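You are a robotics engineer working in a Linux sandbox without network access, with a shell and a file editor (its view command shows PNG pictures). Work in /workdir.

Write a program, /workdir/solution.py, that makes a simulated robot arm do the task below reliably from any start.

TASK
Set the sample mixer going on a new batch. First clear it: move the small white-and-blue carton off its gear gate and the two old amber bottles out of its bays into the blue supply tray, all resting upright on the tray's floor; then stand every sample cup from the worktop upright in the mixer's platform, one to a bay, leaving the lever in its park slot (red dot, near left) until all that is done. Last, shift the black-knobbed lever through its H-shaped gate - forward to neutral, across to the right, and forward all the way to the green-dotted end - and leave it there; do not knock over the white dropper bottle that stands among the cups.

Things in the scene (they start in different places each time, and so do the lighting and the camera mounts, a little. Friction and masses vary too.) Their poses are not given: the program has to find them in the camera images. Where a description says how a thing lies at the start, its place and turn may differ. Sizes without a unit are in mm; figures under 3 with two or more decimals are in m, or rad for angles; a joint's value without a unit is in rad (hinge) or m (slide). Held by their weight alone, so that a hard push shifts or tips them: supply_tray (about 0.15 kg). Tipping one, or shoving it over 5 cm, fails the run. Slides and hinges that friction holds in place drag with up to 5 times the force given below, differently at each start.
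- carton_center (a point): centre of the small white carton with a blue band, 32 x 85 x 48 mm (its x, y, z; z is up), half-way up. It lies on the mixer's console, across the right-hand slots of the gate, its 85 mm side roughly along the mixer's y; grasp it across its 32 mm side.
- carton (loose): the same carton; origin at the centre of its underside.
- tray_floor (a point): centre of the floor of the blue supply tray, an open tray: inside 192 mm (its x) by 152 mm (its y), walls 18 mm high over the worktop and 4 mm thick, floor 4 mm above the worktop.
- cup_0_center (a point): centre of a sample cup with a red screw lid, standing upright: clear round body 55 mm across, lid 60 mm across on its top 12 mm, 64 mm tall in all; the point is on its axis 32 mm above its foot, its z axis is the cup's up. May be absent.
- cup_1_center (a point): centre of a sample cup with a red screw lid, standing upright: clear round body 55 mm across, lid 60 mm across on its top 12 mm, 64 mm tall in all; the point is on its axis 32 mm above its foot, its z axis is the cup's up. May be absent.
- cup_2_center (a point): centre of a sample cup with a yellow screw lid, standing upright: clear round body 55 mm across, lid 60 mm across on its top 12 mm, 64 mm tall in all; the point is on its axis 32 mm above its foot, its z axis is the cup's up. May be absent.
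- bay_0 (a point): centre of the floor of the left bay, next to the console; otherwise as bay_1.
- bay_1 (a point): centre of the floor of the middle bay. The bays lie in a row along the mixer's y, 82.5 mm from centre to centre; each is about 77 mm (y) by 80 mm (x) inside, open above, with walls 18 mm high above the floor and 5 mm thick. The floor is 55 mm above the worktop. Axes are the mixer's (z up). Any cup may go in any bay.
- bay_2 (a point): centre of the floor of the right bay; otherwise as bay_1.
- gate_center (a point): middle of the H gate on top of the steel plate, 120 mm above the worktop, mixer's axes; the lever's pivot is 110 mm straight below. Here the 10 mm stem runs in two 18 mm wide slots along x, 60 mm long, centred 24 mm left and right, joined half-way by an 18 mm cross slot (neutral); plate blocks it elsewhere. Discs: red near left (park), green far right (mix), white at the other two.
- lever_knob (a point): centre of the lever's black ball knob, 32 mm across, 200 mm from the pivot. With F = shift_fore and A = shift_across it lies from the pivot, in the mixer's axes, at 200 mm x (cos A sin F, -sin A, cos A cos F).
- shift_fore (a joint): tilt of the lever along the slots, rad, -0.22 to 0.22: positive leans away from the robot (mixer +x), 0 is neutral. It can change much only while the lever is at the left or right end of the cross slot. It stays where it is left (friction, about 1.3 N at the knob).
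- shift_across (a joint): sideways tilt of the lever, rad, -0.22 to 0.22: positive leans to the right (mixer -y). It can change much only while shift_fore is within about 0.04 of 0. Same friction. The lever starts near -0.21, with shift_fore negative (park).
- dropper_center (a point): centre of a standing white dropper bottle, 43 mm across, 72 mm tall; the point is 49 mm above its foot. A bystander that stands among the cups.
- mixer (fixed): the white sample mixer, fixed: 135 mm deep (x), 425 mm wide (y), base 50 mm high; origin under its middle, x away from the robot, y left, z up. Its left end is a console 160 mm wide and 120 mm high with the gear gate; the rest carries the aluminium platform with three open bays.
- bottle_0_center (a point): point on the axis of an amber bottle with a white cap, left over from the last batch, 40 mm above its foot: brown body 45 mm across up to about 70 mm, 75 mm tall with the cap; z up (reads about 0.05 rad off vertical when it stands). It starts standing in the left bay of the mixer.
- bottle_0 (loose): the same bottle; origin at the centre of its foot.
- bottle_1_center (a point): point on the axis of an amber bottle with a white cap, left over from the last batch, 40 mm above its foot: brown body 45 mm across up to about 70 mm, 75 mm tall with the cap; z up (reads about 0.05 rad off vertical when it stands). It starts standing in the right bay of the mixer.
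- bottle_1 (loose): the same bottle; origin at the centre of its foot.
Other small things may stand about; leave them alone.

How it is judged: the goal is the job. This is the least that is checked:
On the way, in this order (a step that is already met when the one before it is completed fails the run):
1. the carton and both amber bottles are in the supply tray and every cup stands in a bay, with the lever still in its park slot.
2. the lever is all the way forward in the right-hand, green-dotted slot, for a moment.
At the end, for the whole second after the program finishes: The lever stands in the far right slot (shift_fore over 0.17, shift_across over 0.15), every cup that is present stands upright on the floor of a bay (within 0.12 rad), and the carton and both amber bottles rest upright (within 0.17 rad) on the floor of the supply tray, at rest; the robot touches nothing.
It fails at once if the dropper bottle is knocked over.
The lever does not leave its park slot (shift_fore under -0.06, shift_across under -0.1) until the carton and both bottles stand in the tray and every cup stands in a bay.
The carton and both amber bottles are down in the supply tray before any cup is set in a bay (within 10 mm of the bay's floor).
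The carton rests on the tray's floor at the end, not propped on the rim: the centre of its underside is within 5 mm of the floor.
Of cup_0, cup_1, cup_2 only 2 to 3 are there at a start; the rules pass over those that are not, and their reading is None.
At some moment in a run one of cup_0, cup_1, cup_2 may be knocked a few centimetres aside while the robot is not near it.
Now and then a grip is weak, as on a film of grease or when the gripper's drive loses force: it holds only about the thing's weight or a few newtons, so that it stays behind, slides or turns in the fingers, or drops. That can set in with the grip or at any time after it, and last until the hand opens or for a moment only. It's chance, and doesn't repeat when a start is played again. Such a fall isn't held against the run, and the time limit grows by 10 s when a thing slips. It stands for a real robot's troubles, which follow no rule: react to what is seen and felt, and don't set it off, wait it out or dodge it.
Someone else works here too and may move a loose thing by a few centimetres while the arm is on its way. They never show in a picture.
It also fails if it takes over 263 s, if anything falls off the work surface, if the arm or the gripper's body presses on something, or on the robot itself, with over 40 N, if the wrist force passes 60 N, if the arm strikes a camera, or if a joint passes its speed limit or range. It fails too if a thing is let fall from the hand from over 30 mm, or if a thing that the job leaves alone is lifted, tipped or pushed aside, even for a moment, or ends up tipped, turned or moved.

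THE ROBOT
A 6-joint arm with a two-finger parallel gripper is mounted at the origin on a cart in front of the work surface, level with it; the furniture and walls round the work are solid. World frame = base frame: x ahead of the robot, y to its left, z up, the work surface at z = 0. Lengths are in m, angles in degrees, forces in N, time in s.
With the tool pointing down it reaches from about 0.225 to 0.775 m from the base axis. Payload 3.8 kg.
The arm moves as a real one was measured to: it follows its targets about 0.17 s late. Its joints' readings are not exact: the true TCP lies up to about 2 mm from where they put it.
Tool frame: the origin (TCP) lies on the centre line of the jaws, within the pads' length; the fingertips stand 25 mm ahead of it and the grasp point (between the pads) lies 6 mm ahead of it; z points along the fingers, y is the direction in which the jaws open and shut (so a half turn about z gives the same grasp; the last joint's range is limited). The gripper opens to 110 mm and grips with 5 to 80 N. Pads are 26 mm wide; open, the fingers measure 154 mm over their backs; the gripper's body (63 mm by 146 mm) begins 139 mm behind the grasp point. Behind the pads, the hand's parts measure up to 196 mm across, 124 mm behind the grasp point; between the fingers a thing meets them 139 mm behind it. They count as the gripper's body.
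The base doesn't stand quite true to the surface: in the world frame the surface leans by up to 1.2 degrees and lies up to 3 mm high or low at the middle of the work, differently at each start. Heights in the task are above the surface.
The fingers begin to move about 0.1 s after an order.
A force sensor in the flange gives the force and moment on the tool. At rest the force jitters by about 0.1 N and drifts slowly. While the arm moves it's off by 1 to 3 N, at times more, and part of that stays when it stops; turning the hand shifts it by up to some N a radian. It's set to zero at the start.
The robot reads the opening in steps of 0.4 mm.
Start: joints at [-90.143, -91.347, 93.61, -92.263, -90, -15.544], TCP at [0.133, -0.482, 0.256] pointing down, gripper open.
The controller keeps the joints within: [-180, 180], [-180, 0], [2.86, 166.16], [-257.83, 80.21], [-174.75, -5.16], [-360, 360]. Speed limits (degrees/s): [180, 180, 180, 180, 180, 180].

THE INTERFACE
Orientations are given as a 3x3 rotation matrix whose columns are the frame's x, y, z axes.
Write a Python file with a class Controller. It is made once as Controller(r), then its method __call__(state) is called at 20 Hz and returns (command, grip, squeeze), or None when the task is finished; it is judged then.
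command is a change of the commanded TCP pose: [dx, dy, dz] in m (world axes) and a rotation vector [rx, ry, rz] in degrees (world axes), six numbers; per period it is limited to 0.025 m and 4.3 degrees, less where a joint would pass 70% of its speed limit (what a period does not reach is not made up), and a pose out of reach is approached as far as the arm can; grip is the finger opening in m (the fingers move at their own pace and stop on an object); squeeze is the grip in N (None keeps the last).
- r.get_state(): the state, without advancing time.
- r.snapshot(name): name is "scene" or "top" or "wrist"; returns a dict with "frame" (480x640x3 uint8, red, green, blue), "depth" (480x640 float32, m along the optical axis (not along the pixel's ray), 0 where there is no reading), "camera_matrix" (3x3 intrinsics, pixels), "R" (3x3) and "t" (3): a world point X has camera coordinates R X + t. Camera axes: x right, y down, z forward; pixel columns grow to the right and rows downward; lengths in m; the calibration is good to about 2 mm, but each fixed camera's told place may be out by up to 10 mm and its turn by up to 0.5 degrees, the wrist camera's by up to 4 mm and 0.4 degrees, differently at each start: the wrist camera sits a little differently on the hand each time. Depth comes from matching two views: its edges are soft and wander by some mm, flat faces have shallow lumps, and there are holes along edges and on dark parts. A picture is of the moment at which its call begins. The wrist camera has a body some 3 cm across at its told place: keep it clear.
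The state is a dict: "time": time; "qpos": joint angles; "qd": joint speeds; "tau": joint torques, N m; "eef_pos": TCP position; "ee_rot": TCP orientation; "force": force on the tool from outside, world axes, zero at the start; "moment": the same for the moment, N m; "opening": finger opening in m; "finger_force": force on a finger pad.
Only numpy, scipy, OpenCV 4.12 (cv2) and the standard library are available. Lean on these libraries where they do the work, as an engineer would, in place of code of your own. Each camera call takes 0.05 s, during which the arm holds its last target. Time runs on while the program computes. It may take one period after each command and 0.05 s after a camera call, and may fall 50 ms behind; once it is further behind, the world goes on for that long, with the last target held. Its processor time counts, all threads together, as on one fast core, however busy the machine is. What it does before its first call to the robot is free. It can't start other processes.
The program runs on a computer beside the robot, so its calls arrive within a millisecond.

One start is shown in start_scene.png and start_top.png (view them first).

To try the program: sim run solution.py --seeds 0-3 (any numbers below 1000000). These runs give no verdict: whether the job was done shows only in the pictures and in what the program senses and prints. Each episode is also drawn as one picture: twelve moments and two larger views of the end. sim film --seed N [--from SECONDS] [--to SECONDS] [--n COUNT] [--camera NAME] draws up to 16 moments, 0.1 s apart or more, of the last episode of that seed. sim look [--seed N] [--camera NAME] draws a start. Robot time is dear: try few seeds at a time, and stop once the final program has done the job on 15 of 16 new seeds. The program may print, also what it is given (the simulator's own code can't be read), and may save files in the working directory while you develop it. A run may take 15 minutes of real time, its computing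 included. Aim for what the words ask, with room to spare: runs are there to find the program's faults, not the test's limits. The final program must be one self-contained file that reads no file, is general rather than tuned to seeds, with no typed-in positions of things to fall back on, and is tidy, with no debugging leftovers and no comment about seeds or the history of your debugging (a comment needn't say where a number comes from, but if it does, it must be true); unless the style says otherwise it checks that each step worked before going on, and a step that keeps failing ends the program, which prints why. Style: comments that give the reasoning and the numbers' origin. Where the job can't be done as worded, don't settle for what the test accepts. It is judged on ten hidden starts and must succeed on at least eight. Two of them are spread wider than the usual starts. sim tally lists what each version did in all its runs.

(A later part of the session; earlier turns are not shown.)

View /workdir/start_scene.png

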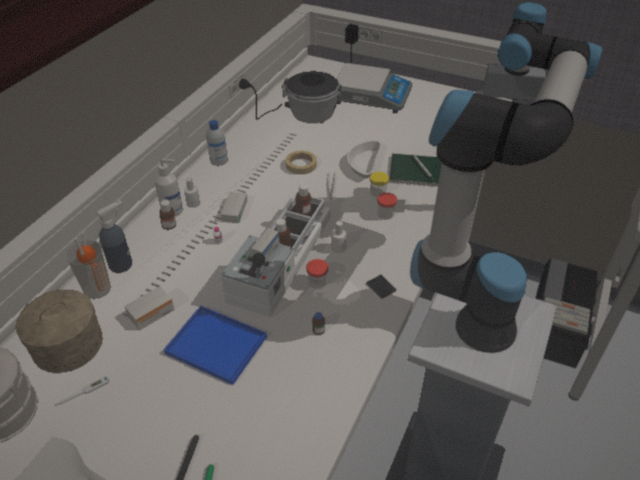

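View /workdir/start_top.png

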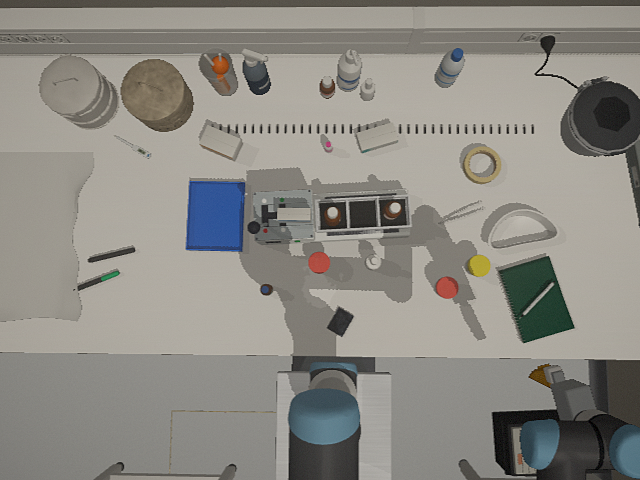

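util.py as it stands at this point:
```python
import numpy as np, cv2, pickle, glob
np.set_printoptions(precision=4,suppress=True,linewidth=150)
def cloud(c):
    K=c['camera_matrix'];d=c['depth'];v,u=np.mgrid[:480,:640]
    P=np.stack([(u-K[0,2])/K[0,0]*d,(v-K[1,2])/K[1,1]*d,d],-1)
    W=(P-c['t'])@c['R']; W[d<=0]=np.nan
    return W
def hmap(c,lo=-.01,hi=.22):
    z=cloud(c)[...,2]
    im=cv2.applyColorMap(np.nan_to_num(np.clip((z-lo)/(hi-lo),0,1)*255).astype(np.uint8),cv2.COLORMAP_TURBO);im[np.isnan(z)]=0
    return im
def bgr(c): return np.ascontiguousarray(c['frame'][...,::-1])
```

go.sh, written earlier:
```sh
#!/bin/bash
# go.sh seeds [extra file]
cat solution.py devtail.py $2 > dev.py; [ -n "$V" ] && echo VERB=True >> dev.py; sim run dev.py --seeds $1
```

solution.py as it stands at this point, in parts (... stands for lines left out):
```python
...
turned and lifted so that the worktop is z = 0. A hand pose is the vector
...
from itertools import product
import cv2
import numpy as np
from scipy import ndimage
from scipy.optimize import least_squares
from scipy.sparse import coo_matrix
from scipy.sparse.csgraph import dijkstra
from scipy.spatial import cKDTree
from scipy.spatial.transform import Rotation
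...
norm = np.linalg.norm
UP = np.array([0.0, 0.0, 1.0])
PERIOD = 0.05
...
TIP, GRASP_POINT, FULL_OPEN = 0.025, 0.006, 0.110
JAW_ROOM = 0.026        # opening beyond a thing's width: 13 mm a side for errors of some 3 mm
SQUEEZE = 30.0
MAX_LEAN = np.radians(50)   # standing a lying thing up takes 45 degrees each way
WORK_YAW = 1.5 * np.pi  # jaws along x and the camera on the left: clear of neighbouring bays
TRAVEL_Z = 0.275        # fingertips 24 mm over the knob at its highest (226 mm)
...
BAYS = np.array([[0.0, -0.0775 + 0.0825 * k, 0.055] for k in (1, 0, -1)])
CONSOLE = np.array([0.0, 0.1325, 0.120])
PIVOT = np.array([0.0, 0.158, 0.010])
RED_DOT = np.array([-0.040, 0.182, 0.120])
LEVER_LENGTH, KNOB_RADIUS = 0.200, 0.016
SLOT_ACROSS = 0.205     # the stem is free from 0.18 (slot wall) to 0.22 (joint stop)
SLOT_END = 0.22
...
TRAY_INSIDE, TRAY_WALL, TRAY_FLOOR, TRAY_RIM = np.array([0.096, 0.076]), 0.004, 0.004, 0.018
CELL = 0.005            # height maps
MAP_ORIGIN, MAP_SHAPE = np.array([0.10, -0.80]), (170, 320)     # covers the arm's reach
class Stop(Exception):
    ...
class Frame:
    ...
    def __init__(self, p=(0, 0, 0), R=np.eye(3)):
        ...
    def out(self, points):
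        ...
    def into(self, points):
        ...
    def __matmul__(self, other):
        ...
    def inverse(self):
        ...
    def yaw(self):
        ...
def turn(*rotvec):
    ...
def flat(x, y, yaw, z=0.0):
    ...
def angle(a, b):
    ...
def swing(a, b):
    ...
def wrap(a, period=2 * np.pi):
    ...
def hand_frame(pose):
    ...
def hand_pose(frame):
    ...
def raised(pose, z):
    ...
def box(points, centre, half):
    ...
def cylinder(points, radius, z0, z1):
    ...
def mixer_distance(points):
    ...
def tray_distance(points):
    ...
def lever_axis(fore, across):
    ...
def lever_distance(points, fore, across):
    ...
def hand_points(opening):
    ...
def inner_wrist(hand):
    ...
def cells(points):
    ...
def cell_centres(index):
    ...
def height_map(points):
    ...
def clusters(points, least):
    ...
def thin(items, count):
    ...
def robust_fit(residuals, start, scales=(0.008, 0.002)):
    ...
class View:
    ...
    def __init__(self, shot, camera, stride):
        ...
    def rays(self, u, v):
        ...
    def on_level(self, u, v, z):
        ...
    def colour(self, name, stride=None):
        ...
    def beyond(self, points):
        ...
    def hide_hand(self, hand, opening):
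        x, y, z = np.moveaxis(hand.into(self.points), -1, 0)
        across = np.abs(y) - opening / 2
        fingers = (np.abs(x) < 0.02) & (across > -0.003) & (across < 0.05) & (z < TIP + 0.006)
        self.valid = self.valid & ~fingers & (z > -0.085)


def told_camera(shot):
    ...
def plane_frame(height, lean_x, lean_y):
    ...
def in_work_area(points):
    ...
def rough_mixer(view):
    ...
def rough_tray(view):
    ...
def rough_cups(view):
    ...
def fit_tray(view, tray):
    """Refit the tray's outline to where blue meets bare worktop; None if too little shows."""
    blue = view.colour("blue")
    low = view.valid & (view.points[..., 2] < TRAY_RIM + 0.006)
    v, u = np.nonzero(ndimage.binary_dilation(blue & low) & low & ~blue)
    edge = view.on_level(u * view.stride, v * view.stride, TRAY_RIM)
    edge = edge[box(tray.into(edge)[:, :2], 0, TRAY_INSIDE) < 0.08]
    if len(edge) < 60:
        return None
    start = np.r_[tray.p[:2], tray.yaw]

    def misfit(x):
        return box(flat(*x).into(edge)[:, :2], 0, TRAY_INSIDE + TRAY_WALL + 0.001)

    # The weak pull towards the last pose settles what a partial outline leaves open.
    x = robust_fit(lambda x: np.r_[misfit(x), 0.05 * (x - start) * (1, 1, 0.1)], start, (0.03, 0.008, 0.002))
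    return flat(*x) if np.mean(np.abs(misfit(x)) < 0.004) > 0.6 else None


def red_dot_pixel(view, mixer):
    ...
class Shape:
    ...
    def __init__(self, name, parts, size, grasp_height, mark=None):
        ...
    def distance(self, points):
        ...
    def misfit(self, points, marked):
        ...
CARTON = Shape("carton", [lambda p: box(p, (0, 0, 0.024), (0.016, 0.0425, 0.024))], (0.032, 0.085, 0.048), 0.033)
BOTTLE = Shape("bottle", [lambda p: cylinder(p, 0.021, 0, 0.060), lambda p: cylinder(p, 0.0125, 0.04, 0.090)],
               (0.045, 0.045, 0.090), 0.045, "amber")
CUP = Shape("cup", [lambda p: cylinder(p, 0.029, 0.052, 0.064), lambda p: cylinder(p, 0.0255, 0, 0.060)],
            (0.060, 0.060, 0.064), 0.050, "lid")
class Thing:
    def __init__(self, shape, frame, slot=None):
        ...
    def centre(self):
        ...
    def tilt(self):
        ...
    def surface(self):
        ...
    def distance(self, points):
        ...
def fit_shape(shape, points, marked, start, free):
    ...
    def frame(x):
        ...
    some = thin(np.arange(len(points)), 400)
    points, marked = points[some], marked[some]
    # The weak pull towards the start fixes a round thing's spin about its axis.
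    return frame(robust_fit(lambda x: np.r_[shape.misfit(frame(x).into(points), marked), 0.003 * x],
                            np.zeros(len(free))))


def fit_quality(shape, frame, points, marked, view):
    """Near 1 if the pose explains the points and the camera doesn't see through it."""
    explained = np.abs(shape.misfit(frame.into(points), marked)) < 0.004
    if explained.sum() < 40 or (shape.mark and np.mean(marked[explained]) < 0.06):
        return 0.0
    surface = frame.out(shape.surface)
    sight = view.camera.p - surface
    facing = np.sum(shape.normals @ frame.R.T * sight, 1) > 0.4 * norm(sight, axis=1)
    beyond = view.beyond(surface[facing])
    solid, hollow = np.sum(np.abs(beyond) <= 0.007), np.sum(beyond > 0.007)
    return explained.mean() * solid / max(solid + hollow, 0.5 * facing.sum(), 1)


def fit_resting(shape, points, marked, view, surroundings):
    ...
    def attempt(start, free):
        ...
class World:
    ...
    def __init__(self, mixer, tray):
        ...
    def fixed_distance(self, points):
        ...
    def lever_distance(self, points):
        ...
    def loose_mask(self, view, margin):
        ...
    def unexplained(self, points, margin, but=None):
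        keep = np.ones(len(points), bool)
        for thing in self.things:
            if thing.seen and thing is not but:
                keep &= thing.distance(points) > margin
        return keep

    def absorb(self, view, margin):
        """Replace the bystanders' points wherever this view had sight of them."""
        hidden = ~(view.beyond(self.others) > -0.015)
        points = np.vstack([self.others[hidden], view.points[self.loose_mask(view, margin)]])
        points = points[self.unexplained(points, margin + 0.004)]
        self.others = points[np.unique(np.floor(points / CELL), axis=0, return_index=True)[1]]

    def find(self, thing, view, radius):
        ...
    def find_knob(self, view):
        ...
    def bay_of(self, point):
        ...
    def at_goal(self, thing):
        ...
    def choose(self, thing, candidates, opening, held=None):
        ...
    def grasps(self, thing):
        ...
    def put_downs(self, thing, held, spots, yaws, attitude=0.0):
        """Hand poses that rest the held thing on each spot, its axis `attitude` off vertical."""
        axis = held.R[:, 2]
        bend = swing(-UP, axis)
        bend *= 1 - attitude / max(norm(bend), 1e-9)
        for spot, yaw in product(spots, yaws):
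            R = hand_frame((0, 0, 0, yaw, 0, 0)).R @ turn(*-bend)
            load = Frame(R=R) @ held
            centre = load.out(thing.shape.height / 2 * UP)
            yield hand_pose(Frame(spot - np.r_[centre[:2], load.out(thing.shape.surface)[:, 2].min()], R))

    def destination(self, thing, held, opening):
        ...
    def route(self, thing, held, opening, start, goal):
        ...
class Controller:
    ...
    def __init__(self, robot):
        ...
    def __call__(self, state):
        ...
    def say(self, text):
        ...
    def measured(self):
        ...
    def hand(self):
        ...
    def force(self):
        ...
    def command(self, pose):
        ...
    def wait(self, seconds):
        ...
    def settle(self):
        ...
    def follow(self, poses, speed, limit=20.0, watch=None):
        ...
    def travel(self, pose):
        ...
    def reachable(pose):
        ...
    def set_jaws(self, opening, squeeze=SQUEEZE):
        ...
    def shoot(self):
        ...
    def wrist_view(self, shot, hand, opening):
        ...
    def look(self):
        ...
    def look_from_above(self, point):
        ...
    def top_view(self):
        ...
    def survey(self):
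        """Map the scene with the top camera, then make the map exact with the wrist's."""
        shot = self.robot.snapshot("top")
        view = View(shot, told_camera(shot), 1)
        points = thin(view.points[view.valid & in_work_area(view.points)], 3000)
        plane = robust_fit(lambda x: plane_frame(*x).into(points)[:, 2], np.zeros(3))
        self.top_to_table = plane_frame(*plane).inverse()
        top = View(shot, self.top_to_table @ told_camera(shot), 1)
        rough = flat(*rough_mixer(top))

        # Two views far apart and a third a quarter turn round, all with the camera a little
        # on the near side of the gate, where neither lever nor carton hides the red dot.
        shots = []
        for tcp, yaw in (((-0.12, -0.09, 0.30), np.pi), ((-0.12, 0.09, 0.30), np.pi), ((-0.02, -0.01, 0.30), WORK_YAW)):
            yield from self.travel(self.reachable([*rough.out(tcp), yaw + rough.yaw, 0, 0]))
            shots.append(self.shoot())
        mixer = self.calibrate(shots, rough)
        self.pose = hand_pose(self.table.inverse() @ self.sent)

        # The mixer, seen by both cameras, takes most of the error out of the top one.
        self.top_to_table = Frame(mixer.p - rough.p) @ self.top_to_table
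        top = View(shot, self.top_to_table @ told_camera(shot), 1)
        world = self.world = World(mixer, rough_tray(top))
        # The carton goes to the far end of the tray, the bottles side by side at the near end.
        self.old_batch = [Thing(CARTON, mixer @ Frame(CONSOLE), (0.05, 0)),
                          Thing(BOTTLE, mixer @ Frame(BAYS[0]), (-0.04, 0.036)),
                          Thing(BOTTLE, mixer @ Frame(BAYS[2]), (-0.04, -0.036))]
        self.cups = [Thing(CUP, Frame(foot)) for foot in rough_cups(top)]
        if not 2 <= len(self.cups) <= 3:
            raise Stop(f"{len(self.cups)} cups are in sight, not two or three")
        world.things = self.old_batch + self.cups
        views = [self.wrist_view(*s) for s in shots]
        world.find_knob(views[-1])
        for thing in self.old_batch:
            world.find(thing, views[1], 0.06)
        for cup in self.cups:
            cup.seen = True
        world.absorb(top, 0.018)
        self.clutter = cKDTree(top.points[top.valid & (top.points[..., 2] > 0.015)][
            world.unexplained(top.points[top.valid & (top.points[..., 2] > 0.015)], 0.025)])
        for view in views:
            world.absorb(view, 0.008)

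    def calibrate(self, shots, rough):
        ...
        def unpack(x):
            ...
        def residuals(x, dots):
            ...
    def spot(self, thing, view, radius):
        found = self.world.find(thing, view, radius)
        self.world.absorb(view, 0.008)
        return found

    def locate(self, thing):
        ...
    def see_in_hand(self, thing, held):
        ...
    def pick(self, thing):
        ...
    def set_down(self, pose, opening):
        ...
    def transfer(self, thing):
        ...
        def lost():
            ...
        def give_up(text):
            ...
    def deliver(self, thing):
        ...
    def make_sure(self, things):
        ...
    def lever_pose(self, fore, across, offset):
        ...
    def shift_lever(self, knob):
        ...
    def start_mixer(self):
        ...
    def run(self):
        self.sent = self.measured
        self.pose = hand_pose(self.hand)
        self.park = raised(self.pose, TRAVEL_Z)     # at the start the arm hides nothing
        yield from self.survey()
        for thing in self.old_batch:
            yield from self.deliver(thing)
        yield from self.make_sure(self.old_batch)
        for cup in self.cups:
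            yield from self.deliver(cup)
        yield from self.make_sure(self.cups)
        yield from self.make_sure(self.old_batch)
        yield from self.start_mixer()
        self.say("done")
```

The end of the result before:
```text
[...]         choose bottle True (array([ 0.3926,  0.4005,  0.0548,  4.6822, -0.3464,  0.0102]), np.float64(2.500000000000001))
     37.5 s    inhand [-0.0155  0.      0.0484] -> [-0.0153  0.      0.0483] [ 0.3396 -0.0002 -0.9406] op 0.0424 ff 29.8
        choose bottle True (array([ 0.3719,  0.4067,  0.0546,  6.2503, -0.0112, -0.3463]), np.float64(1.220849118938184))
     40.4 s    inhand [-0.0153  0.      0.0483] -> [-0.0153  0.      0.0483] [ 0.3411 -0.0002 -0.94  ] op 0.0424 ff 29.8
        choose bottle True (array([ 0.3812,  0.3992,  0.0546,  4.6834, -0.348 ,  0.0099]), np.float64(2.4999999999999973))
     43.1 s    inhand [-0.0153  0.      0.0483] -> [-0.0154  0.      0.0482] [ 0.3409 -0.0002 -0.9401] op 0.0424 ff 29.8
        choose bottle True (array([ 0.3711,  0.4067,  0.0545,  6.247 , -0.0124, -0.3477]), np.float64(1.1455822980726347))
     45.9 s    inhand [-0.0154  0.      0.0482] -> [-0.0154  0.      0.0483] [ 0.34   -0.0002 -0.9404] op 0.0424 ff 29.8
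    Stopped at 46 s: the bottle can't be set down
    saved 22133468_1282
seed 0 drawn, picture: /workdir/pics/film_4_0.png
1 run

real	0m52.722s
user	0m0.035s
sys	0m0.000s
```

```bash
cd /workdir; cat >> util.py <<'E'
def load(i):
    import solution as S
    d=pickle.load(open(glob.glob(f'data/r_{i}*')[0],'rb'))
    C=S.Controller(None);C.table=S.Frame(*d['table']);C.camera_error=S.Frame(*d['ce'])
    W=S.World(S.Frame(*d['mixer']),S.Frame(*d['tray']));C.world=W
    def view(k):
        c=d['shots'][k];return C.wrist_view(c,S.Frame(c['st']['eef_pos'],c['st']['ee_rot']),c['st']['opening'])
    return d,C,W,view
def sheet(d,ks,cols=4,sc=.75):
    im=[]
    for k in ks:
        c=d['shots'][k];a=cv2.resize(bgr(c),None,fx=sc,fy=sc,interpolation=cv2.INTER_AREA);cv2.putText(a,f"{k} t={c['st']['time']:.1f}",(5,20),0,.6,(0,255,255),2);im.append(a)
    while len(im)%cols:im.append(im[0]*0)
    cv2.imwrite('m.png',np.vstack([np.hstack(im[i:i+cols]) for i in range(0,len(im),cols)]))
def between(d,a,b): return [k for k,c in enumerate(d['shots']) if a<=c['st']['time']<=b]
E
python3 -c "
from util import *
d,C,W,view=load(22133468);sheet(d,range(1,len(d['shots'])))
L=d['log'];print(L[(L[:,0]>19.3)&(L[:,0]<21.3)][:,[0,3,11,4,5,6,7,8]])"
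```

View /workdir/m.png

```text
[[ 19.325    0.0496   0.0486  -4.6598 -11.8844   0.6836   0.0303  29.9856]
 [ 19.375    0.0491   0.0486  -5.0184 -12.115    0.5167   0.0303  29.9856]
 [ 19.425    0.0489   0.0483  -4.6608 -11.9533   0.887    0.0303  29.9856]
 [ 19.475    0.0487   0.0478  -4.6905 -12.0385   0.7824   0.0303  29.9856]
 [ 19.525    0.0486   0.0472  -4.3627 -12.1965   1.1377   0.0303  29.9856]
 [ 19.575    0.0484   0.0466  -4.1759 -11.73     1.3075   0.0303  29.9856]
 [ 19.625    0.048    0.046   -4.2041 -11.5519   1.2999   0.0303  29.9856]
 [ 19.675    0.0476   0.0455  -4.554  -11.7197   1.3511   0.0303  29.9856]
 [ 19.725    0.0471   0.0449  -4.4976 -11.7577   1.6781   0.0303  29.9856]
 [ 19.775    0.0466   0.0443  -4.5467 -11.8232   1.5496   0.0303  29.9856]
 [ 19.825    0.0461   0.0438  -4.6522 -12.0369   1.304    0.0303  29.9857]
 [ 19.875    0.0455   0.0432  -4.8574 -11.9785   1.2354   0.0303  29.9856]
 [ 19.925    0.0449   0.0426  -4.3595 -11.9689   1.6316   0.0303  29.9855]
 [ 19.975    0.0444   0.042   -4.496  -12.1135   1.5509   0.0303  29.9856]
 [ 20.025    0.0438   0.0415  -4.4401 -11.6694   1.6409   0.0303  29.9856]
 [ 20.075    0.0432   0.0409  -4.2143 -11.3847   1.4535   0.0303  29.9856]
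 [ 20.125    0.0427   0.0403  -4.6388 -11.3935   2.4205   0.0303  29.9864]
 [ 20.175    0.0424   0.0424  -6.8861 -11.8146  12.1235   0.0303  29.9907]
 [ 20.225    0.0422   0.0424  -9.2887 -12.2352  17.042    0.0303  29.9916]
 [ 20.275    0.0423   0.0424  -7.6493 -12.6202  13.4834   0.0303  29.9933]
 [ 20.325    0.0424   0.0424  -6.3429 -12.4161   9.0509   0.0303  29.9929]
 [ 20.375    0.0425   0.0424  -5.8357 -12.6124   6.8349   0.0303  29.9918]
 [ 20.425    0.0425   0.0424  -5.3138 -12.5213   5.4403   0.0303  29.9911]
 [ 20.475    0.0425   0.0424  -4.7462 -12.1703   5.0889   0.0303  29.9906]
 [ 20.525    0.0425   0.0424  -4.4479 -12.0381   4.702    0.0303  29.9902]
 [ 20.575    0.0425   0.0424  -4.0744 -11.8664   2.0594   0.0393   0.    ]
 [ 20.625    0.0424   0.0424  -4.2466 -11.6132   1.9376   0.0467   0.    ]
 [ 20.675    0.0424   0.0424  -4.1461 -11.8191   1.9671   0.049    0.    ]
 [ 20.725    0.0424   0.0424  -4.3507 -11.5917   2.0329   0.0498   0.    ]
 [ 20.775    0.0424   0.0424  -4.2555 -11.8366   1.9748   0.0502   0.    ]
 [ 20.825    0.0423   0.0424  -4.2117 -11.9868   2.1638   0.0502   0.    ]
 [ 20.875    0.0423   0.0427  -4.1293 -11.9502   2.1693   0.0502   0.    ]
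 [ 20.925    0.0424   0.0441  -4.2176 -11.6426   1.9962   0.0502   0.    ]
 [ 20.975    0.0424   0.0476  -4.0934 -11.7686   1.8818   0.0502   0.    ]
 [ 21.025    0.0427   0.0537  -4.2686 -11.5076   1.7476   0.0502   0.    ]
 [ 21.075    0.0437   0.0625  -3.9305 -11.9097   1.2237   0.0502   0.    ]
 [ 21.125    0.046    0.0733  -4.3353 -11.6809   0.8623   0.0502   0.    ]
 [ 21.175    0.05     0.0852  -4.724  -12.0558   0.7678   0.0502   0.    ]
 [ 21.225    0.0561   0.0975  -3.5523 -12.2566   0.9144   0.0502   0.    ]
 [ 21.275    0.0642   0.1097  -4.3684 -11.1815   0.8079   0.0502   0.    ]]
```

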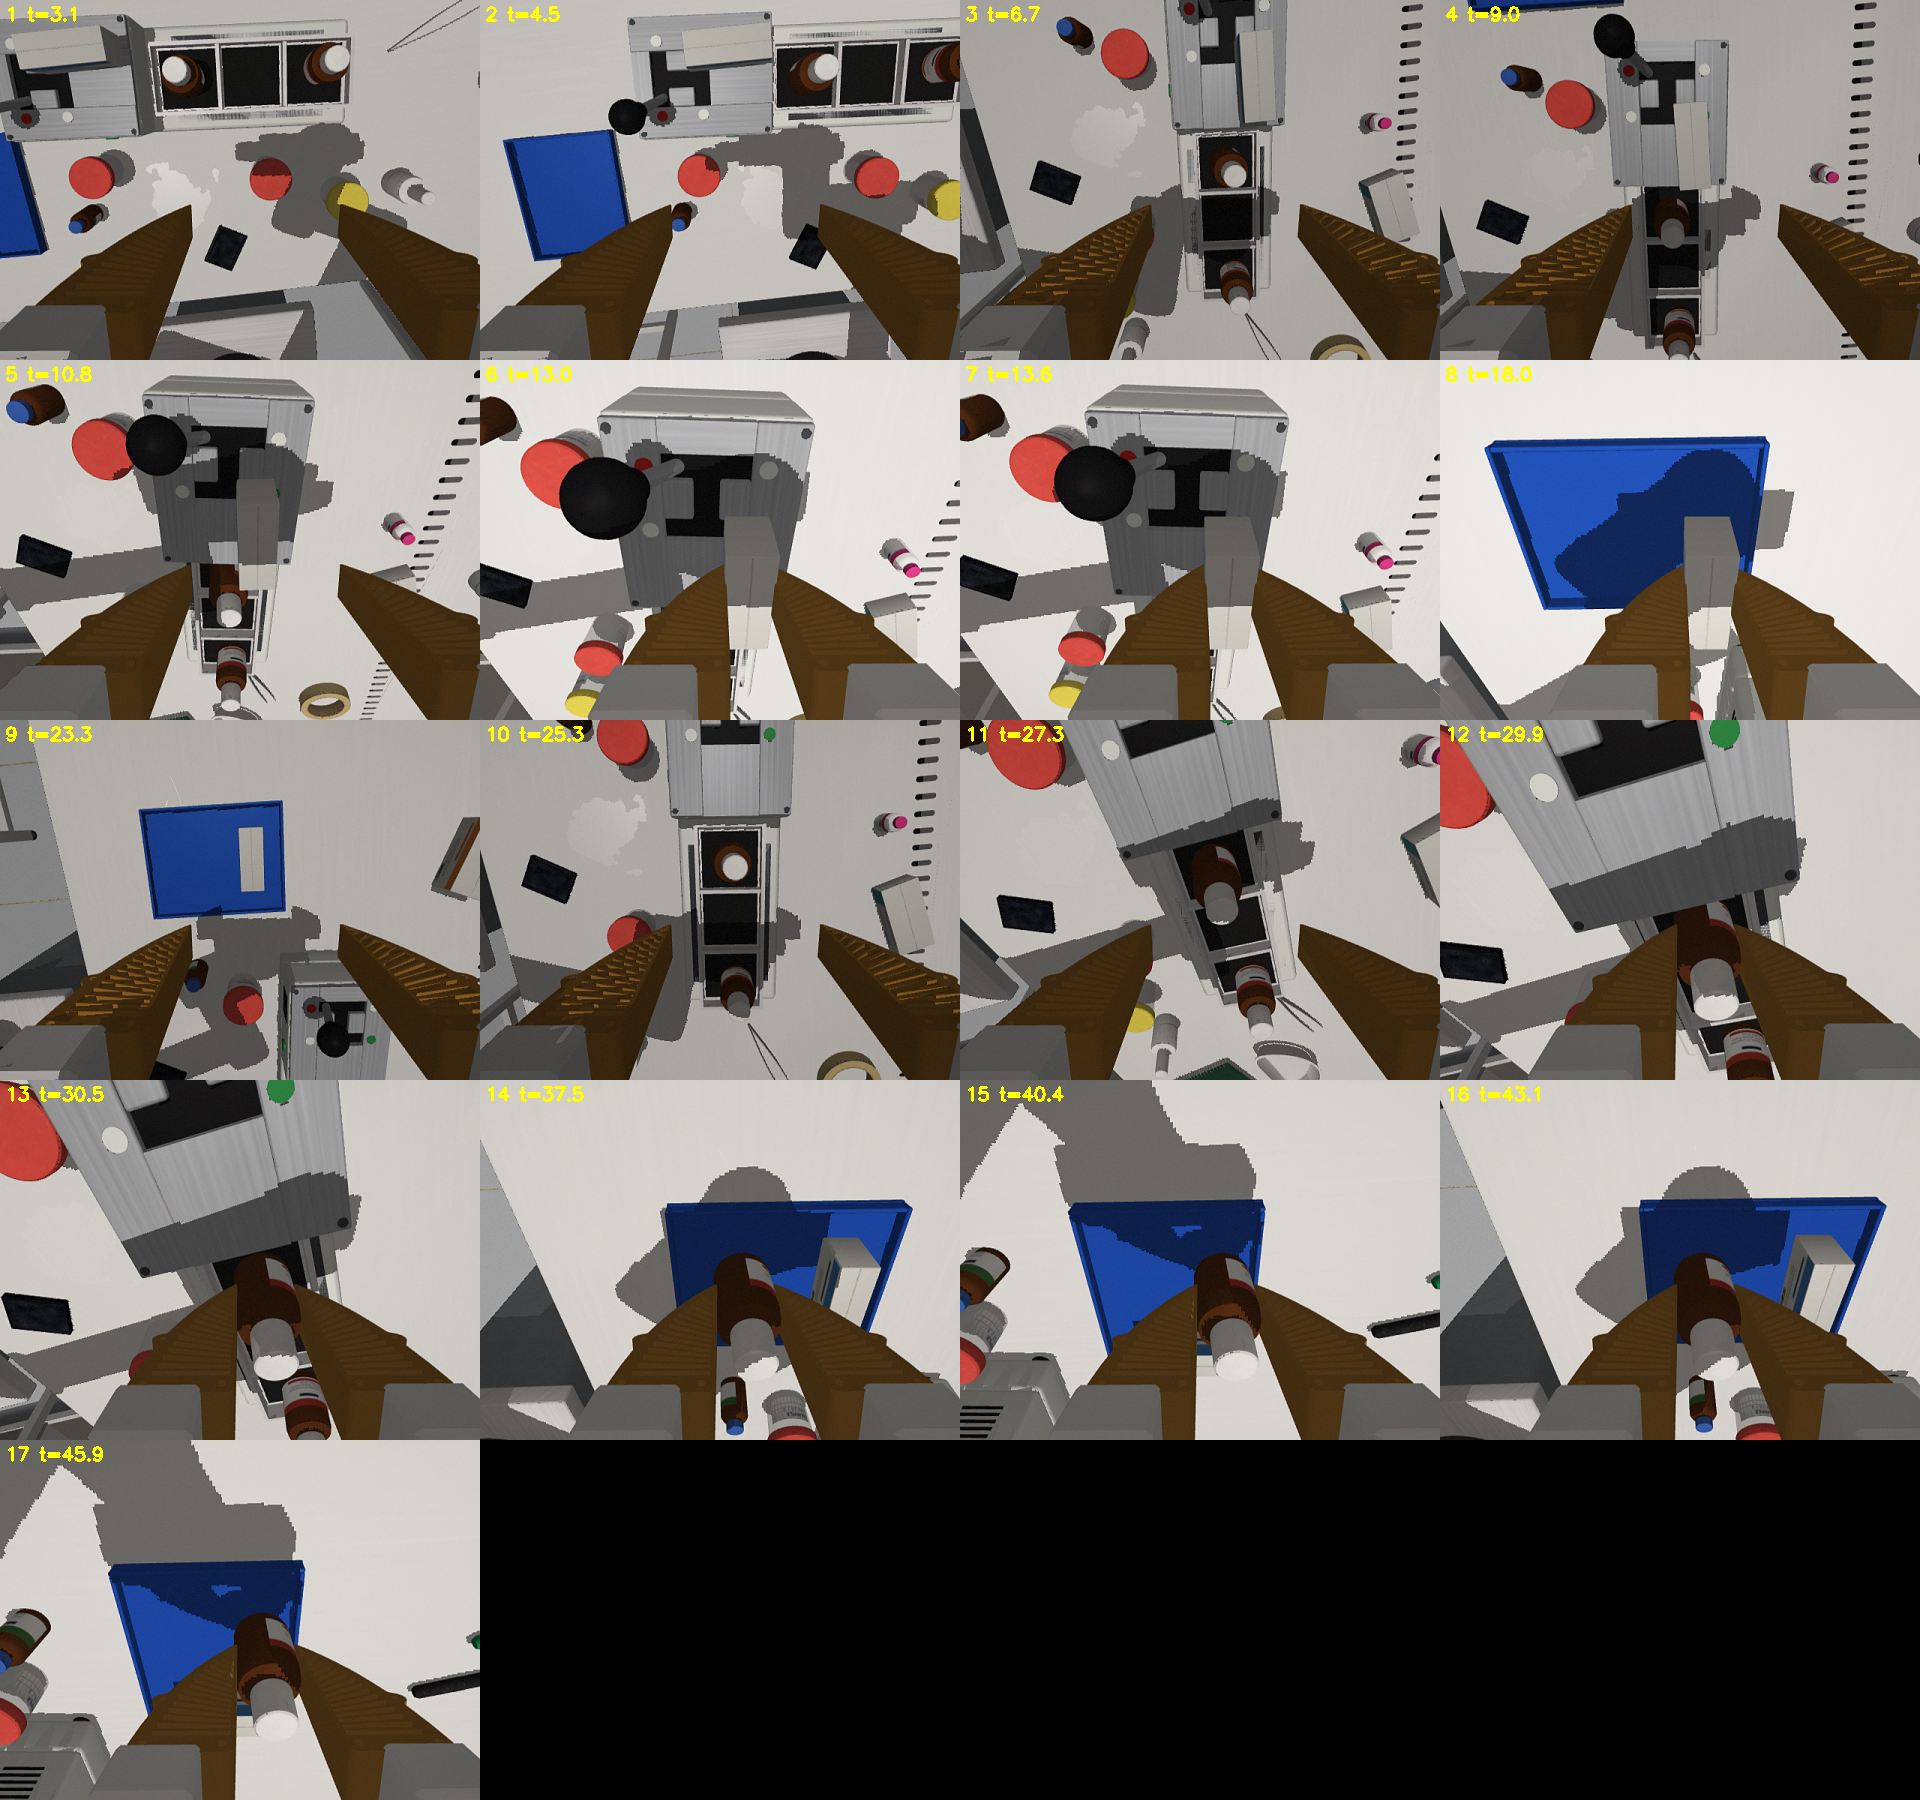

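```bash
cd /workdir; cat > ed.py <<'E'
s=open('solution.py').read()
def rep(a,b):
    global s
    assert s.count(a)==1,(s.count(a),a)
    s=s.replace(a,b)
def save(): open('solution.py','w').write(s)
E
python3 - <<'E'
from ed import *
rep('''        fingers = (np.abs(x) < 0.02) & (across > -0.003) & (across < 0.05) & (z < TIP + 0.006)
        self.valid = self.valid & ~fingers & (z > -0.085)
''','''        fingers = (np.abs(x) < 0.024) & (across > -0.005) & (across < 0.055) & (z < TIP + 0.008)
        self.valid = self.valid & ~ndimage.binary_dilation(fingers | ((z < -0.085) & self.valid), iterations=2)
''')
rep('''    edge = view.on_level(u * view.stride, v * view.stride, TRAY_RIM)
    edge = edge[box(tray.into(edge)[:, :2], 0, TRAY_INSIDE) < 0.08]
    if len(edge) < 60:
''','''    # A ray along the outline grazes the wall's top or, if that wall faces the camera, its foot.
    edge = np.stack([view.on_level(u * view.stride, v * view.stride, z) for z in (TRAY_RIM, 0)], 1)
    edge = edge[box(tray.into(edge[:, 0])[:, :2], 0, TRAY_INSIDE) < 0.08]
    if len(edge) < 100:
''')
rep("box(flat(*x).into(edge)[:, :2], 0, TRAY_INSIDE + TRAY_WALL + 0.001)","box(flat(*x).into(edge)[..., :2], 0, TRAY_INSIDE + TRAY_WALL + 0.001).min(1)")
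rep("(((-0.12, -0.09, 0.30), np.pi), ((-0.12, 0.09, 0.30), np.pi), ((-0.02, -0.01, 0.30), WORK_YAW))","(((-0.10, -0.07, 0.30), np.pi), ((-0.10, 0.10, 0.30), np.pi), ((-0.01, 0.035, 0.30), WORK_YAW))")
rep("all with the camera a little\n        # on the near side of the gate, where neither lever nor carton hides the red dot.","all from places where\n        # neither the lever nor the carton hides the red dot.")
rep("for spot, yaw in product(spots, yaws):","for yaw, spot in product(yaws, spots):")
save()
E
python3 -c "
from util import *
import solution as S
d,C,W,view=load(22133468)
for k in range(1,18):
    v=view(k);t=S.fit_tray(v,W.tray);P=v.points[W.loose_mask(v,.008)];print(k,t and (t.p,t.yaw),(P[:,2]>.18).sum())
"; V=1 ./go.sh 0
```

```text
1 (array([0.43  , 0.3571, 0.    ]), np.float64(-0.029135325039633245)) 0
2 (array([0.4297, 0.3569, 0.    ]), np.float64(-0.029695209149154148)) 0
3 None 0
4 (array([0.4313, 0.3614, 0.    ]), np.float64(-0.029531041793656617)) 0
5 None 0
6 None 0
7 None 1149
8 (array([0.4306, 0.361 , 0.    ]), np.float64(-0.03044927427135554)) 0
9 (array([0.4314, 0.3614, 0.    ]), np.float64(-0.030150936622332262)) 0
10 None 0
11 None 0
12 None 0
13 None 0
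14 (array([0.3626, 0.3633, 0.    ]), np.float64(-0.029605001403938964)) 0
15 (array([0.4275, 0.3622, 0.    ]), np.float64(-0.029848581134599553)) 0
16 (array([0.3615, 0.3635, 0.    ]), np.float64(-0.0333012261178362)) 0
17 (array([0.4276, 0.3621, 0.    ]), np.float64(-0.03235541448691102)) 0
seed 0: ran (60.32 s, 3.42 s of it while the program computed)
  peaks (forces smoothed over 0.04 s; joint_speed as a share of its limit): {'wrist_N': 12.45, 'joint_speed': 0.37}; upsets: ['cup_0 knocked at 46.3 s']
  printed:
    mixer [ 0.5644 -0.0082  0.    ] -0.077 cam [-0.0022  0.0004  0.1001] [ 0.0054 -0.0028  0.0162] [True, True, True]
        fit carton 1128 q0.98 [0.5972 0.0945 0.1201] tilt 0.00
        fit bottle 467 q0.87 [ 0.5665 -0.0056  0.0568] tilt 0.00
        fit bottle 395 q0.86 [ 0.5591 -0.1775  0.0545] tilt 0.00
        fit carton 1014 q0.94 [0.6    0.094  0.1201] tilt 0.00
        choose carton False (array([ 0.6   ,  0.094 ,  0.1591,  4.685 ,  0.    , -0.    ]), np.float64(3.529831650926338))
        fit carton 1384 q0.98 [0.5969 0.0953 0.1201] tilt 0.00
     12.8 s    inhand [0.    0.    0.039] -> [-0.0005  0.      0.039 ] [ 0.0041 -0.     -1.    ] op 0.0303 ff 30.0
     13.4 s    inhand [-0.0005  0.      0.039 ] -> [-0.0005  0.      0.039 ] [ 0.0007 -0.     -1.    ] op 0.0303 ff 30.0
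        choose carton True (array([ 0.4785,  0.358 ,  0.043 ,  4.6813, -0.0007, -0.    ]), np.float64(2.499999999999999))
     16.8 s    inhand [-0.0005  0.      0.039 ] -> [-0.0007  0.      0.039 ] [ 0.0015 -0.     -1.    ] op 0.0303 ff 30.0
        choose carton True (array([ 0.4785,  0.3578,  0.043 ,  4.6813, -0.0015,  0.    ]), np.float64(2.499999999999999))
     19.2 s    set_down True dz 0.0003
        fit carton 531 q0.89 [0.4808 0.3561 0.0044] tilt 0.00
     21.4 s  carton in place
             at [ 1.7618 -2.4072  0.398 ]
        fit bottle 277 q0.75 [ 0.5657 -0.0073  0.0568] tilt 0.00
        choose bottle False (array([ 0.5657, -0.0073,  0.1078,  4.6352,  0.    , -0.    ]), np.float64(2.449981708247794))
        fit bottle 613 q0.89 [ 0.5657 -0.0053  0.0568] tilt 0.00
     27.9 s    inhand [0.     0.     0.0511] -> [-0.0006  0.      0.0509] [ 0.0084 -0.0001 -1.    ] op 0.0420 ff 29.8
     28.5 s    inhand [-0.0006  0.      0.0509] -> [-0.0011  0.      0.051 ] [ 0.0159 -0.0001 -0.9999] op 0.0420 ff 29.8
        choose bottle True (array([ 0.3902,  0.3969,  0.055 ,  4.6828, -0.0159,  0.0004]), np.float64(2.2352007469382125))
     33.2 s    inhand [-0.0011  0.      0.051 ] -> [-0.0006  0.      0.051 ] [ 0.0085 -0.0001 -1.    ] op 0.0420 ff 29.8
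        choose bottle True (array([ 0.3904,  0.3964,  0.055 ,  4.6824, -0.0085,  0.0001]), np.float64(2.2219608790005108))
     35.6 s    set_down True dz 0.0023
        fit bottle 218 q0.85 [0.3921 0.3947 0.0064] tilt 0.00
     37.7 s  bottle in place
             at [ 2.2168 -2.4738  2.3587]
        fit bottle 254 q0.76 [ 0.5582 -0.1797  0.0568] tilt 0.00
        choose bottle False (array([ 0.5582, -0.1797,  0.1078,  4.6352,  0.    , -0.    ]), np.float64(2.4487209306205924))
        fit bottle 533 q0.94 [ 0.5586 -0.1769  0.0565] tilt 0.00
     44.9 s    inhand [0.    0.    0.051] -> [0.0021 0.     0.0508] [-0.0397 -0.     -0.9992] op 0.0420 ff 30.0
     45.5 s    inhand [0.0021 0.     0.0508] -> [0.002  0.     0.0508] [-0.0367 -0.     -0.9993] op 0.0420 ff 30.0
        choose bottle True (array([ 0.3879,  0.3254,  0.0548,  4.6835,  0.0367, -0.0011]), np.float64(2.2541232645811))
     50.5 s    inhand [0.002  0.     0.0508] -> [0.0023 0.     0.0507] [-0.0419 -0.     -0.9991] op 0.0420 ff 30.0
        choose bottle True (array([ 0.3675,  0.3011,  0.0547,  3.1101, -0.0013, -0.0419]), np.float64(1.2632484956754226))
     53.4 s    inhand [0.0023 0.     0.0507] -> [0.0024 0.     0.0507] [-0.0453 -0.     -0.999 ] op 0.0420 ff 30.0
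        choose bottle True (array([ 0.3867,  0.3406,  0.0548,  4.6808,  0.0452, -0.0014]), np.float64(1.0432611541306636))
     56.2 s    inhand [0.0024 0.     0.0507] -> [0.0017 0.     0.0508] [-0.0306 -0.     -0.9995] op 0.0420 ff 30.0
        choose bottle True (array([ 0.3489,  0.2816,  0.0548,  3.1101, -0.001 , -0.0306]), np.float64(1.059975796890863))
     59.0 s    inhand [0.0017 0.     0.0508] -> [0.0022 0.     0.0507] [-0.0421 -0.     -0.9991] op 0.0420 ff 30.0
    Stopped at 59 s: the bottle can't be set down
    saved 22221223_1352
seed 0 drawn, picture: /workdir/pics/film_5_0.png
1 run
```

```bash
cd /workdir; python3 -c "
from util import *
import solution as S
from scipy import ndimage
d,C,W,view=load(22221223)
ks=between(d,47,60);im=[]
for k in ks:
    v=view(k);a=bgr(d['shots'][k]);blue=v.colour('blue');low=v.valid&(v.points[...,2]<.024)
    e=ndimage.binary_dilation(blue&low)&low&~blue
    a[::2,::2][~v.valid]=(0,255,0);a[np.kron(e,np.ones((2,2)))>0]=(0,0,255);im.append(a)
cv2.imwrite('m.png',np.vstack([np.hstack(im[:2]),np.hstack(im[2:4])]))
"
```

View /workdir/m.png

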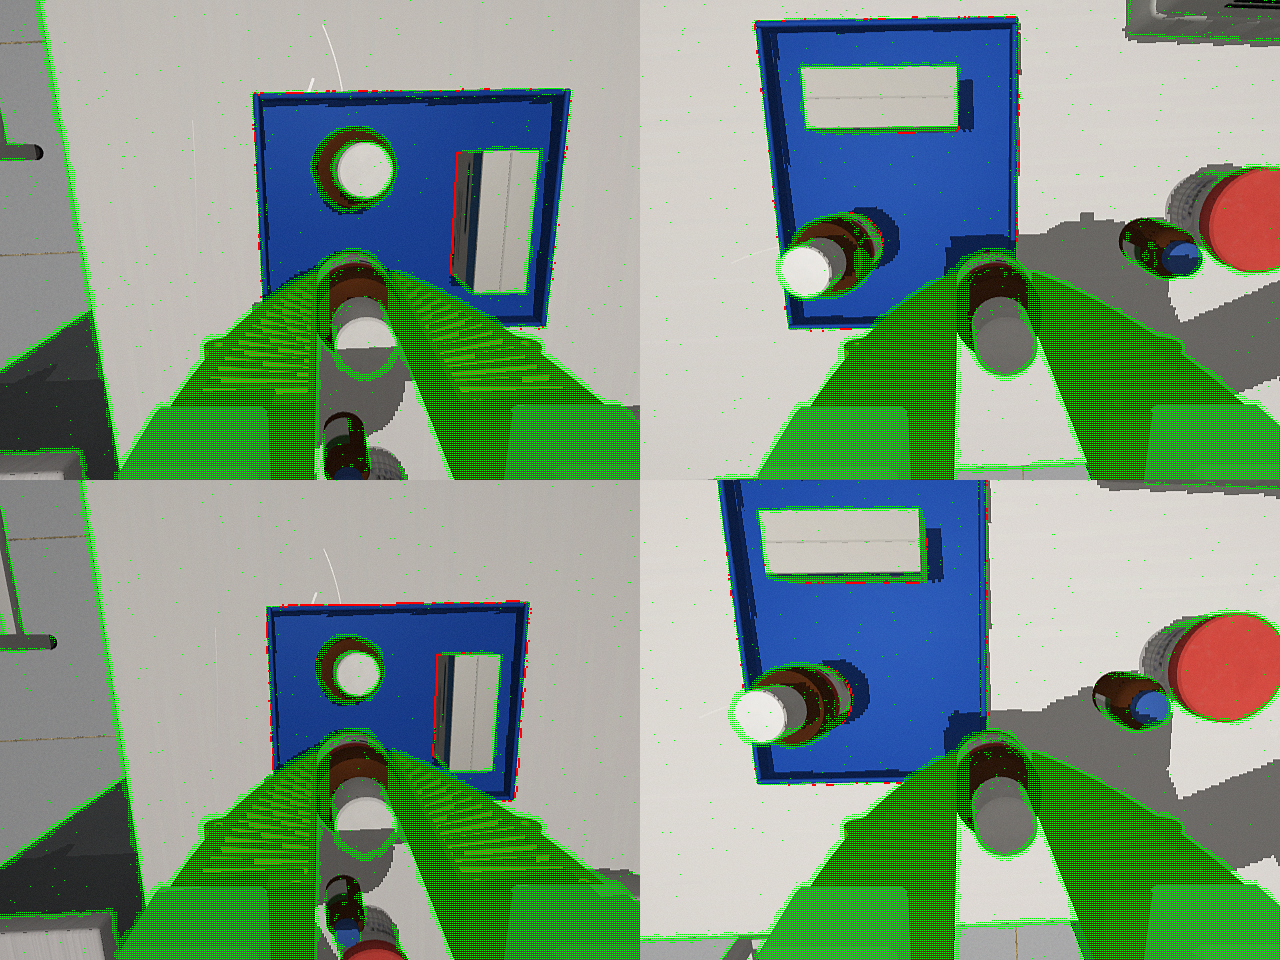

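```bash
cd /workdir; python3 - <<'E'
from ed import *
rep('''    blue = view.colour("blue")
    low = view.valid & (view.points[..., 2] < TRAY_RIM + 0.006)
    v, u = np.nonzero(ndimage.binary_dilation(blue & low) & low & ~blue)
''','''    has_depth = view.depth[::view.stride, ::view.stride] > 0
    in_front = ndimage.binary_dilation(has_depth & (view.points[..., 2] > TRAY_RIM + 0.012), iterations=4)
    rows, columns = np.indices(has_depth.shape) * view.stride
    near = box(tray.into(view.on_level(columns, rows, TRAY_RIM))[..., :2], 0, TRAY_INSIDE) < 0.09
    blue = ndimage.binary_opening(view.colour("blue") & near & ~in_front, np.ones((3, 3))).astype(np.uint8)
    if blue.sum() < 1000:
        return None
    # The hull leaves out the edges round things that stand in the tray.
    hull = cv2.fillConvexPoly(np.zeros_like(blue), cv2.convexHull(cv2.findNonZero(blue)), 1) > 0
    v, u = np.nonzero(ndimage.binary_dilation(blue) & ~hull & ~in_front & ~view.colour("blue"))
''')
rep('''    edge = edge[box(tray.into(edge[:, 0])[:, :2], 0, TRAY_INSIDE) < 0.08]
''','')
rep('''        hidden = ~(view.beyond(self.others) > -0.015)
''','''        for thing in self.things:
            solid, hollow, _ = sight_of(thing.shape, thing.frame, view)
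            if hollow > max(solid, 15):     # no longer there; its points count as a bystander's
                thing.seen = False
        hidden = ~(view.beyond(self.others) > -0.015)
''')
rep('''    surface = frame.out(shape.surface)
    sight = view.camera.p - surface
    facing = np.sum(shape.normals @ frame.R.T * sight, 1) > 0.4 * norm(sight, axis=1)
    beyond = view.beyond(surface[facing])
    solid, hollow = np.sum(np.abs(beyond) <= 0.007), np.sum(beyond > 0.007)
    return explained.mean() * solid / max(solid + hollow, 0.5 * facing.sum(), 1)
''','''    solid, hollow, facing = sight_of(shape, frame, view)
    return explained.mean() * solid / max(solid + hollow, 0.5 * facing, 1)
''')
rep('''def fit_quality(''','''def sight_of(shape, frame, view):
    """Of a shape's surface points that face the camera: how many it sees, sees through, and all."""
    surface = frame.out(shape.surface)
    sight = view.camera.p - surface
    facing = np.sum(shape.normals @ frame.R.T * sight, 1) > 0.4 * norm(sight, axis=1)
    beyond = view.beyond(surface[facing])
    return np.sum(np.abs(beyond) <= 0.007), np.sum(beyond > 0.007), facing.sum()


def fit_quality(''')
rep('''        for cup in self.cups:
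            cup.seen = True
        world.absorb(top, 0.018)
        self.clutter = cKDTree(top.points[top.valid & (top.points[..., 2] > 0.015)][
            world.unexplained(top.points[top.valid & (top.points[..., 2] > 0.015)], 0.025)])
''','''        for cup in self.cups:
            cup.seen = True
        points = top.points[world.loose_mask(top, 0.018)]
        world.others = points[world.unexplained(points, 0.022)]
        self.clutter = cKDTree(world.others)
''')
rep("world.absorb(view, 0.008)\n\n    def calibrate","world.absorb(view)\n\n    def calibrate")
import ed; ed.s=ed.s.replace("absorb(view, 0.008)","absorb(view)")
rep("def absorb(self, view, margin):","def absorb(self, view):")
rep("self.loose_mask(view, margin)]])","self.loose_mask(view, 0.008)]])")
rep("self.unexplained(points, margin + 0.004)","self.unexplained(points, 0.012)")
save()
E
python3 -c "
from util import *
import solution as S
for i in (22133468,22221223):
  d,C,W,view=load(i)
  for k in range(1,len(d['shots'])):
    v=view(k);ts=[S.fit_tray(v,S.flat(.43+a,.36+b,c)) for a,b,c in((0,0,-.03),(.04,-.03,.1),(-.04,.03,-.2))]
    if ts[0]:print(k,[t and np.r_[t.p[:2],t.yaw] for t in ts])
"; ./go.sh 0
```

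```text
2 [array([ 0.4302,  0.3571, -0.0316]), array([ 0.4302,  0.3571, -0.0315]), array([ 0.4302,  0.3571, -0.0316])]
8 [array([ 0.4313,  0.3614, -0.0307]), array([ 0.4313,  0.3614, -0.0307]), array([ 0.4313,  0.3614, -0.0307])]
9 [array([ 0.4314,  0.3614, -0.0298]), array([ 0.4314,  0.3614, -0.0298]), array([ 0.4314,  0.3614, -0.0298])]
14 [array([ 0.4312,  0.3614, -0.0289]), array([ 0.4312,  0.3614, -0.0289]), array([ 0.4312,  0.3614, -0.0289])]
15 [array([ 0.4274,  0.363 , -0.0294]), array([ 0.4274,  0.363 , -0.0294]), array([ 0.4274,  0.363 , -0.0294])]
16 [array([ 0.4311,  0.3615, -0.0298]), array([ 0.4311,  0.3615, -0.0297]), array([ 0.4311,  0.3615, -0.0298])]
17 [array([ 0.4275,  0.3628, -0.0313]), array([ 0.4275,  0.3628, -0.0313]), array([ 0.4275,  0.3628, -0.0313])]
2 [array([ 0.4287,  0.3596, -0.033 ]), array([ 0.4287,  0.3596, -0.033 ]), array([ 0.4287,  0.3596, -0.033 ])]
8 [array([ 0.429 ,  0.3594, -0.0326]), array([ 0.429 ,  0.3594, -0.0326]), array([ 0.429 ,  0.3594, -0.0326])]
9 [array([ 0.4292,  0.36  , -0.029 ]), array([ 0.4292,  0.36  , -0.029 ]), array([ 0.4292,  0.36  , -0.029 ])]
14 [array([ 0.429 ,  0.3599, -0.0324]), array([ 0.429 ,  0.3599, -0.0324]), array([ 0.429 ,  0.3599, -0.0325])]
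15 [array([ 0.4289,  0.3601, -0.0298]), array([ 0.4289,  0.3601, -0.0298]), array([ 0.4289,  0.3601, -0.0298])]
20 [array([ 0.4291,  0.3595, -0.0296]), array([ 0.4291,  0.3595, -0.0296]), array([ 0.4291,  0.3595, -0.0296])]
21 [array([ 0.4285,  0.3602, -0.0311]), array([ 0.4285,  0.3602, -0.0311]), array([ 0.4285,  0.3602, -0.0311])]
22 [array([ 0.4291,  0.3598, -0.0292]), array([ 0.4291,  0.3598, -0.0292]), array([ 0.4291,  0.3598, -0.0292])]
23 [array([ 0.4298,  0.3599, -0.0255]), array([ 0.4298,  0.3599, -0.0255]), array([ 0.4298,  0.3599, -0.0255])]
seed 0: stopped at 138.72 s: the program stopped with an error, or used up its computing time (138.72 s, 4.78 s of it while the program computed)
  peaks (forces smoothed over 0.04 s; joint_speed as a share of its limit): {'wrist_N': 13.58, 'joint_speed': 0.37}; upsets: ['cup_0 knocked at 46.3 s']
  printed:
    Traceback (most recent call last):
      File "/workdir/dev.py", line 1218, in __call__
        if c is None: s.dump()
                      ~~~~~~^^
      File "/workdir/dev.py", line 1222, in dump
        pickle.dump(dict(shots=s.shots,log=np.array(s.log),table=F(s.table),ce=F(s.camera_error),mixer=w and F(w.mixer),tray=w and F(w.tray)),open(f'/workdir/data/r_{s.id}.pkl','wb'));print('saved',s.id)
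        ~~~~~~~~~~~^^^^^^^^^^^^^^^^^^^^^^^^^^^^^^^^^^^^^^^^^^^^^^^^^^^^^^^^^^^^^^^^^^^^^^^^^^^^^^^^^^^^^^^^^^^^^^^^^^^^^^^^^^^^^^^^^^^^^^^^^^^^^^^^^^^^^^^^^^^^^^^^^^^^^^^^^^^^^^^^^^^^
    OSError: [Errno 27] File too large
    mixer [ 0.5643 -0.0082  0.    ] -0.077 cam [-0.0022  0.0004  0.1001] [ 0.0056 -0.0022  0.0164] [True, True, True]
     21.6 s  carton in place
             at [ 1.3078 -1.1345  0.4267]
     37.5 s  bottle in place
             at [ 2.1879 -1.9735  2.5053]
     45.4 s    inhand [0.0021 0.     0.0507] -> [0.0021 0.     0.0653] [-0.0314 -0.0001 -0.9995] op 0.0416 ff 7.3
     46.3 s  the bottle slipped on lifting
     63.1 s  bottle in place
             at [ 2.3023 -0.1784  2.3159]
     78.6 s  cup in place
             at [-1.2536 -1.8052  0.3746]
     91.1 s  cup in place
             at [ 1.3326 -1.4353  0.2786]
        fit cup 742 q0.67 [0.3974 0.16   0.0007] tilt 0.00
     98.2 s    inhand [-0.001 -0.     0.056] -> [ 0.0057 -0.      0.056 ] [-0.0024  0.     -1.    ] op 0.0548 ff 30.0
     99.1 s  the cup slipped on lifting
        fit cup 699 q0.70 [0.3946 0.1584 0.0006] tilt 0.00
        fit cup 1769 q0.69 [0.3937 0.1589 0.0005] tilt 0.00
    106.3 s    inhand [-0.0001  0.      0.056 ] -> [0.0045 0.     0.0559] [-0.0111 -0.0001 -0.9999] op 0.0541 ff 30.0
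    106.9 s    inhand [0.0045 0.     0.0559] -> [0.0091 0.     0.0559] [-0.0069 -0.0001 -1.    ] op 0.0541 ff 30.0
    114.3 s  cup in place
             at [ 1.4949 -0.827   0.3848]
    119.8 s  lever at fore -0.191, across -0.210
    124.6 s  lever True [-5.2546  2.148   2.2316] 0.026841
    128.3 s  lever True [-3.9436  6.1309 -0.3461] 0.026841
    130.6 s  lever True [-4.4282  5.4837  0.2629] 0.026841
    132.7 s  lever at fore 0.195, across 0.177
    136.6 s  lever True [-4.227   4.8429  3.0483] 0.026841
    138.7 s  lever at fore 0.197, across 0.186
    138.7 s  done
seed 0 drawn, picture: /workdir/pics/film_6_0.png
1 run
```

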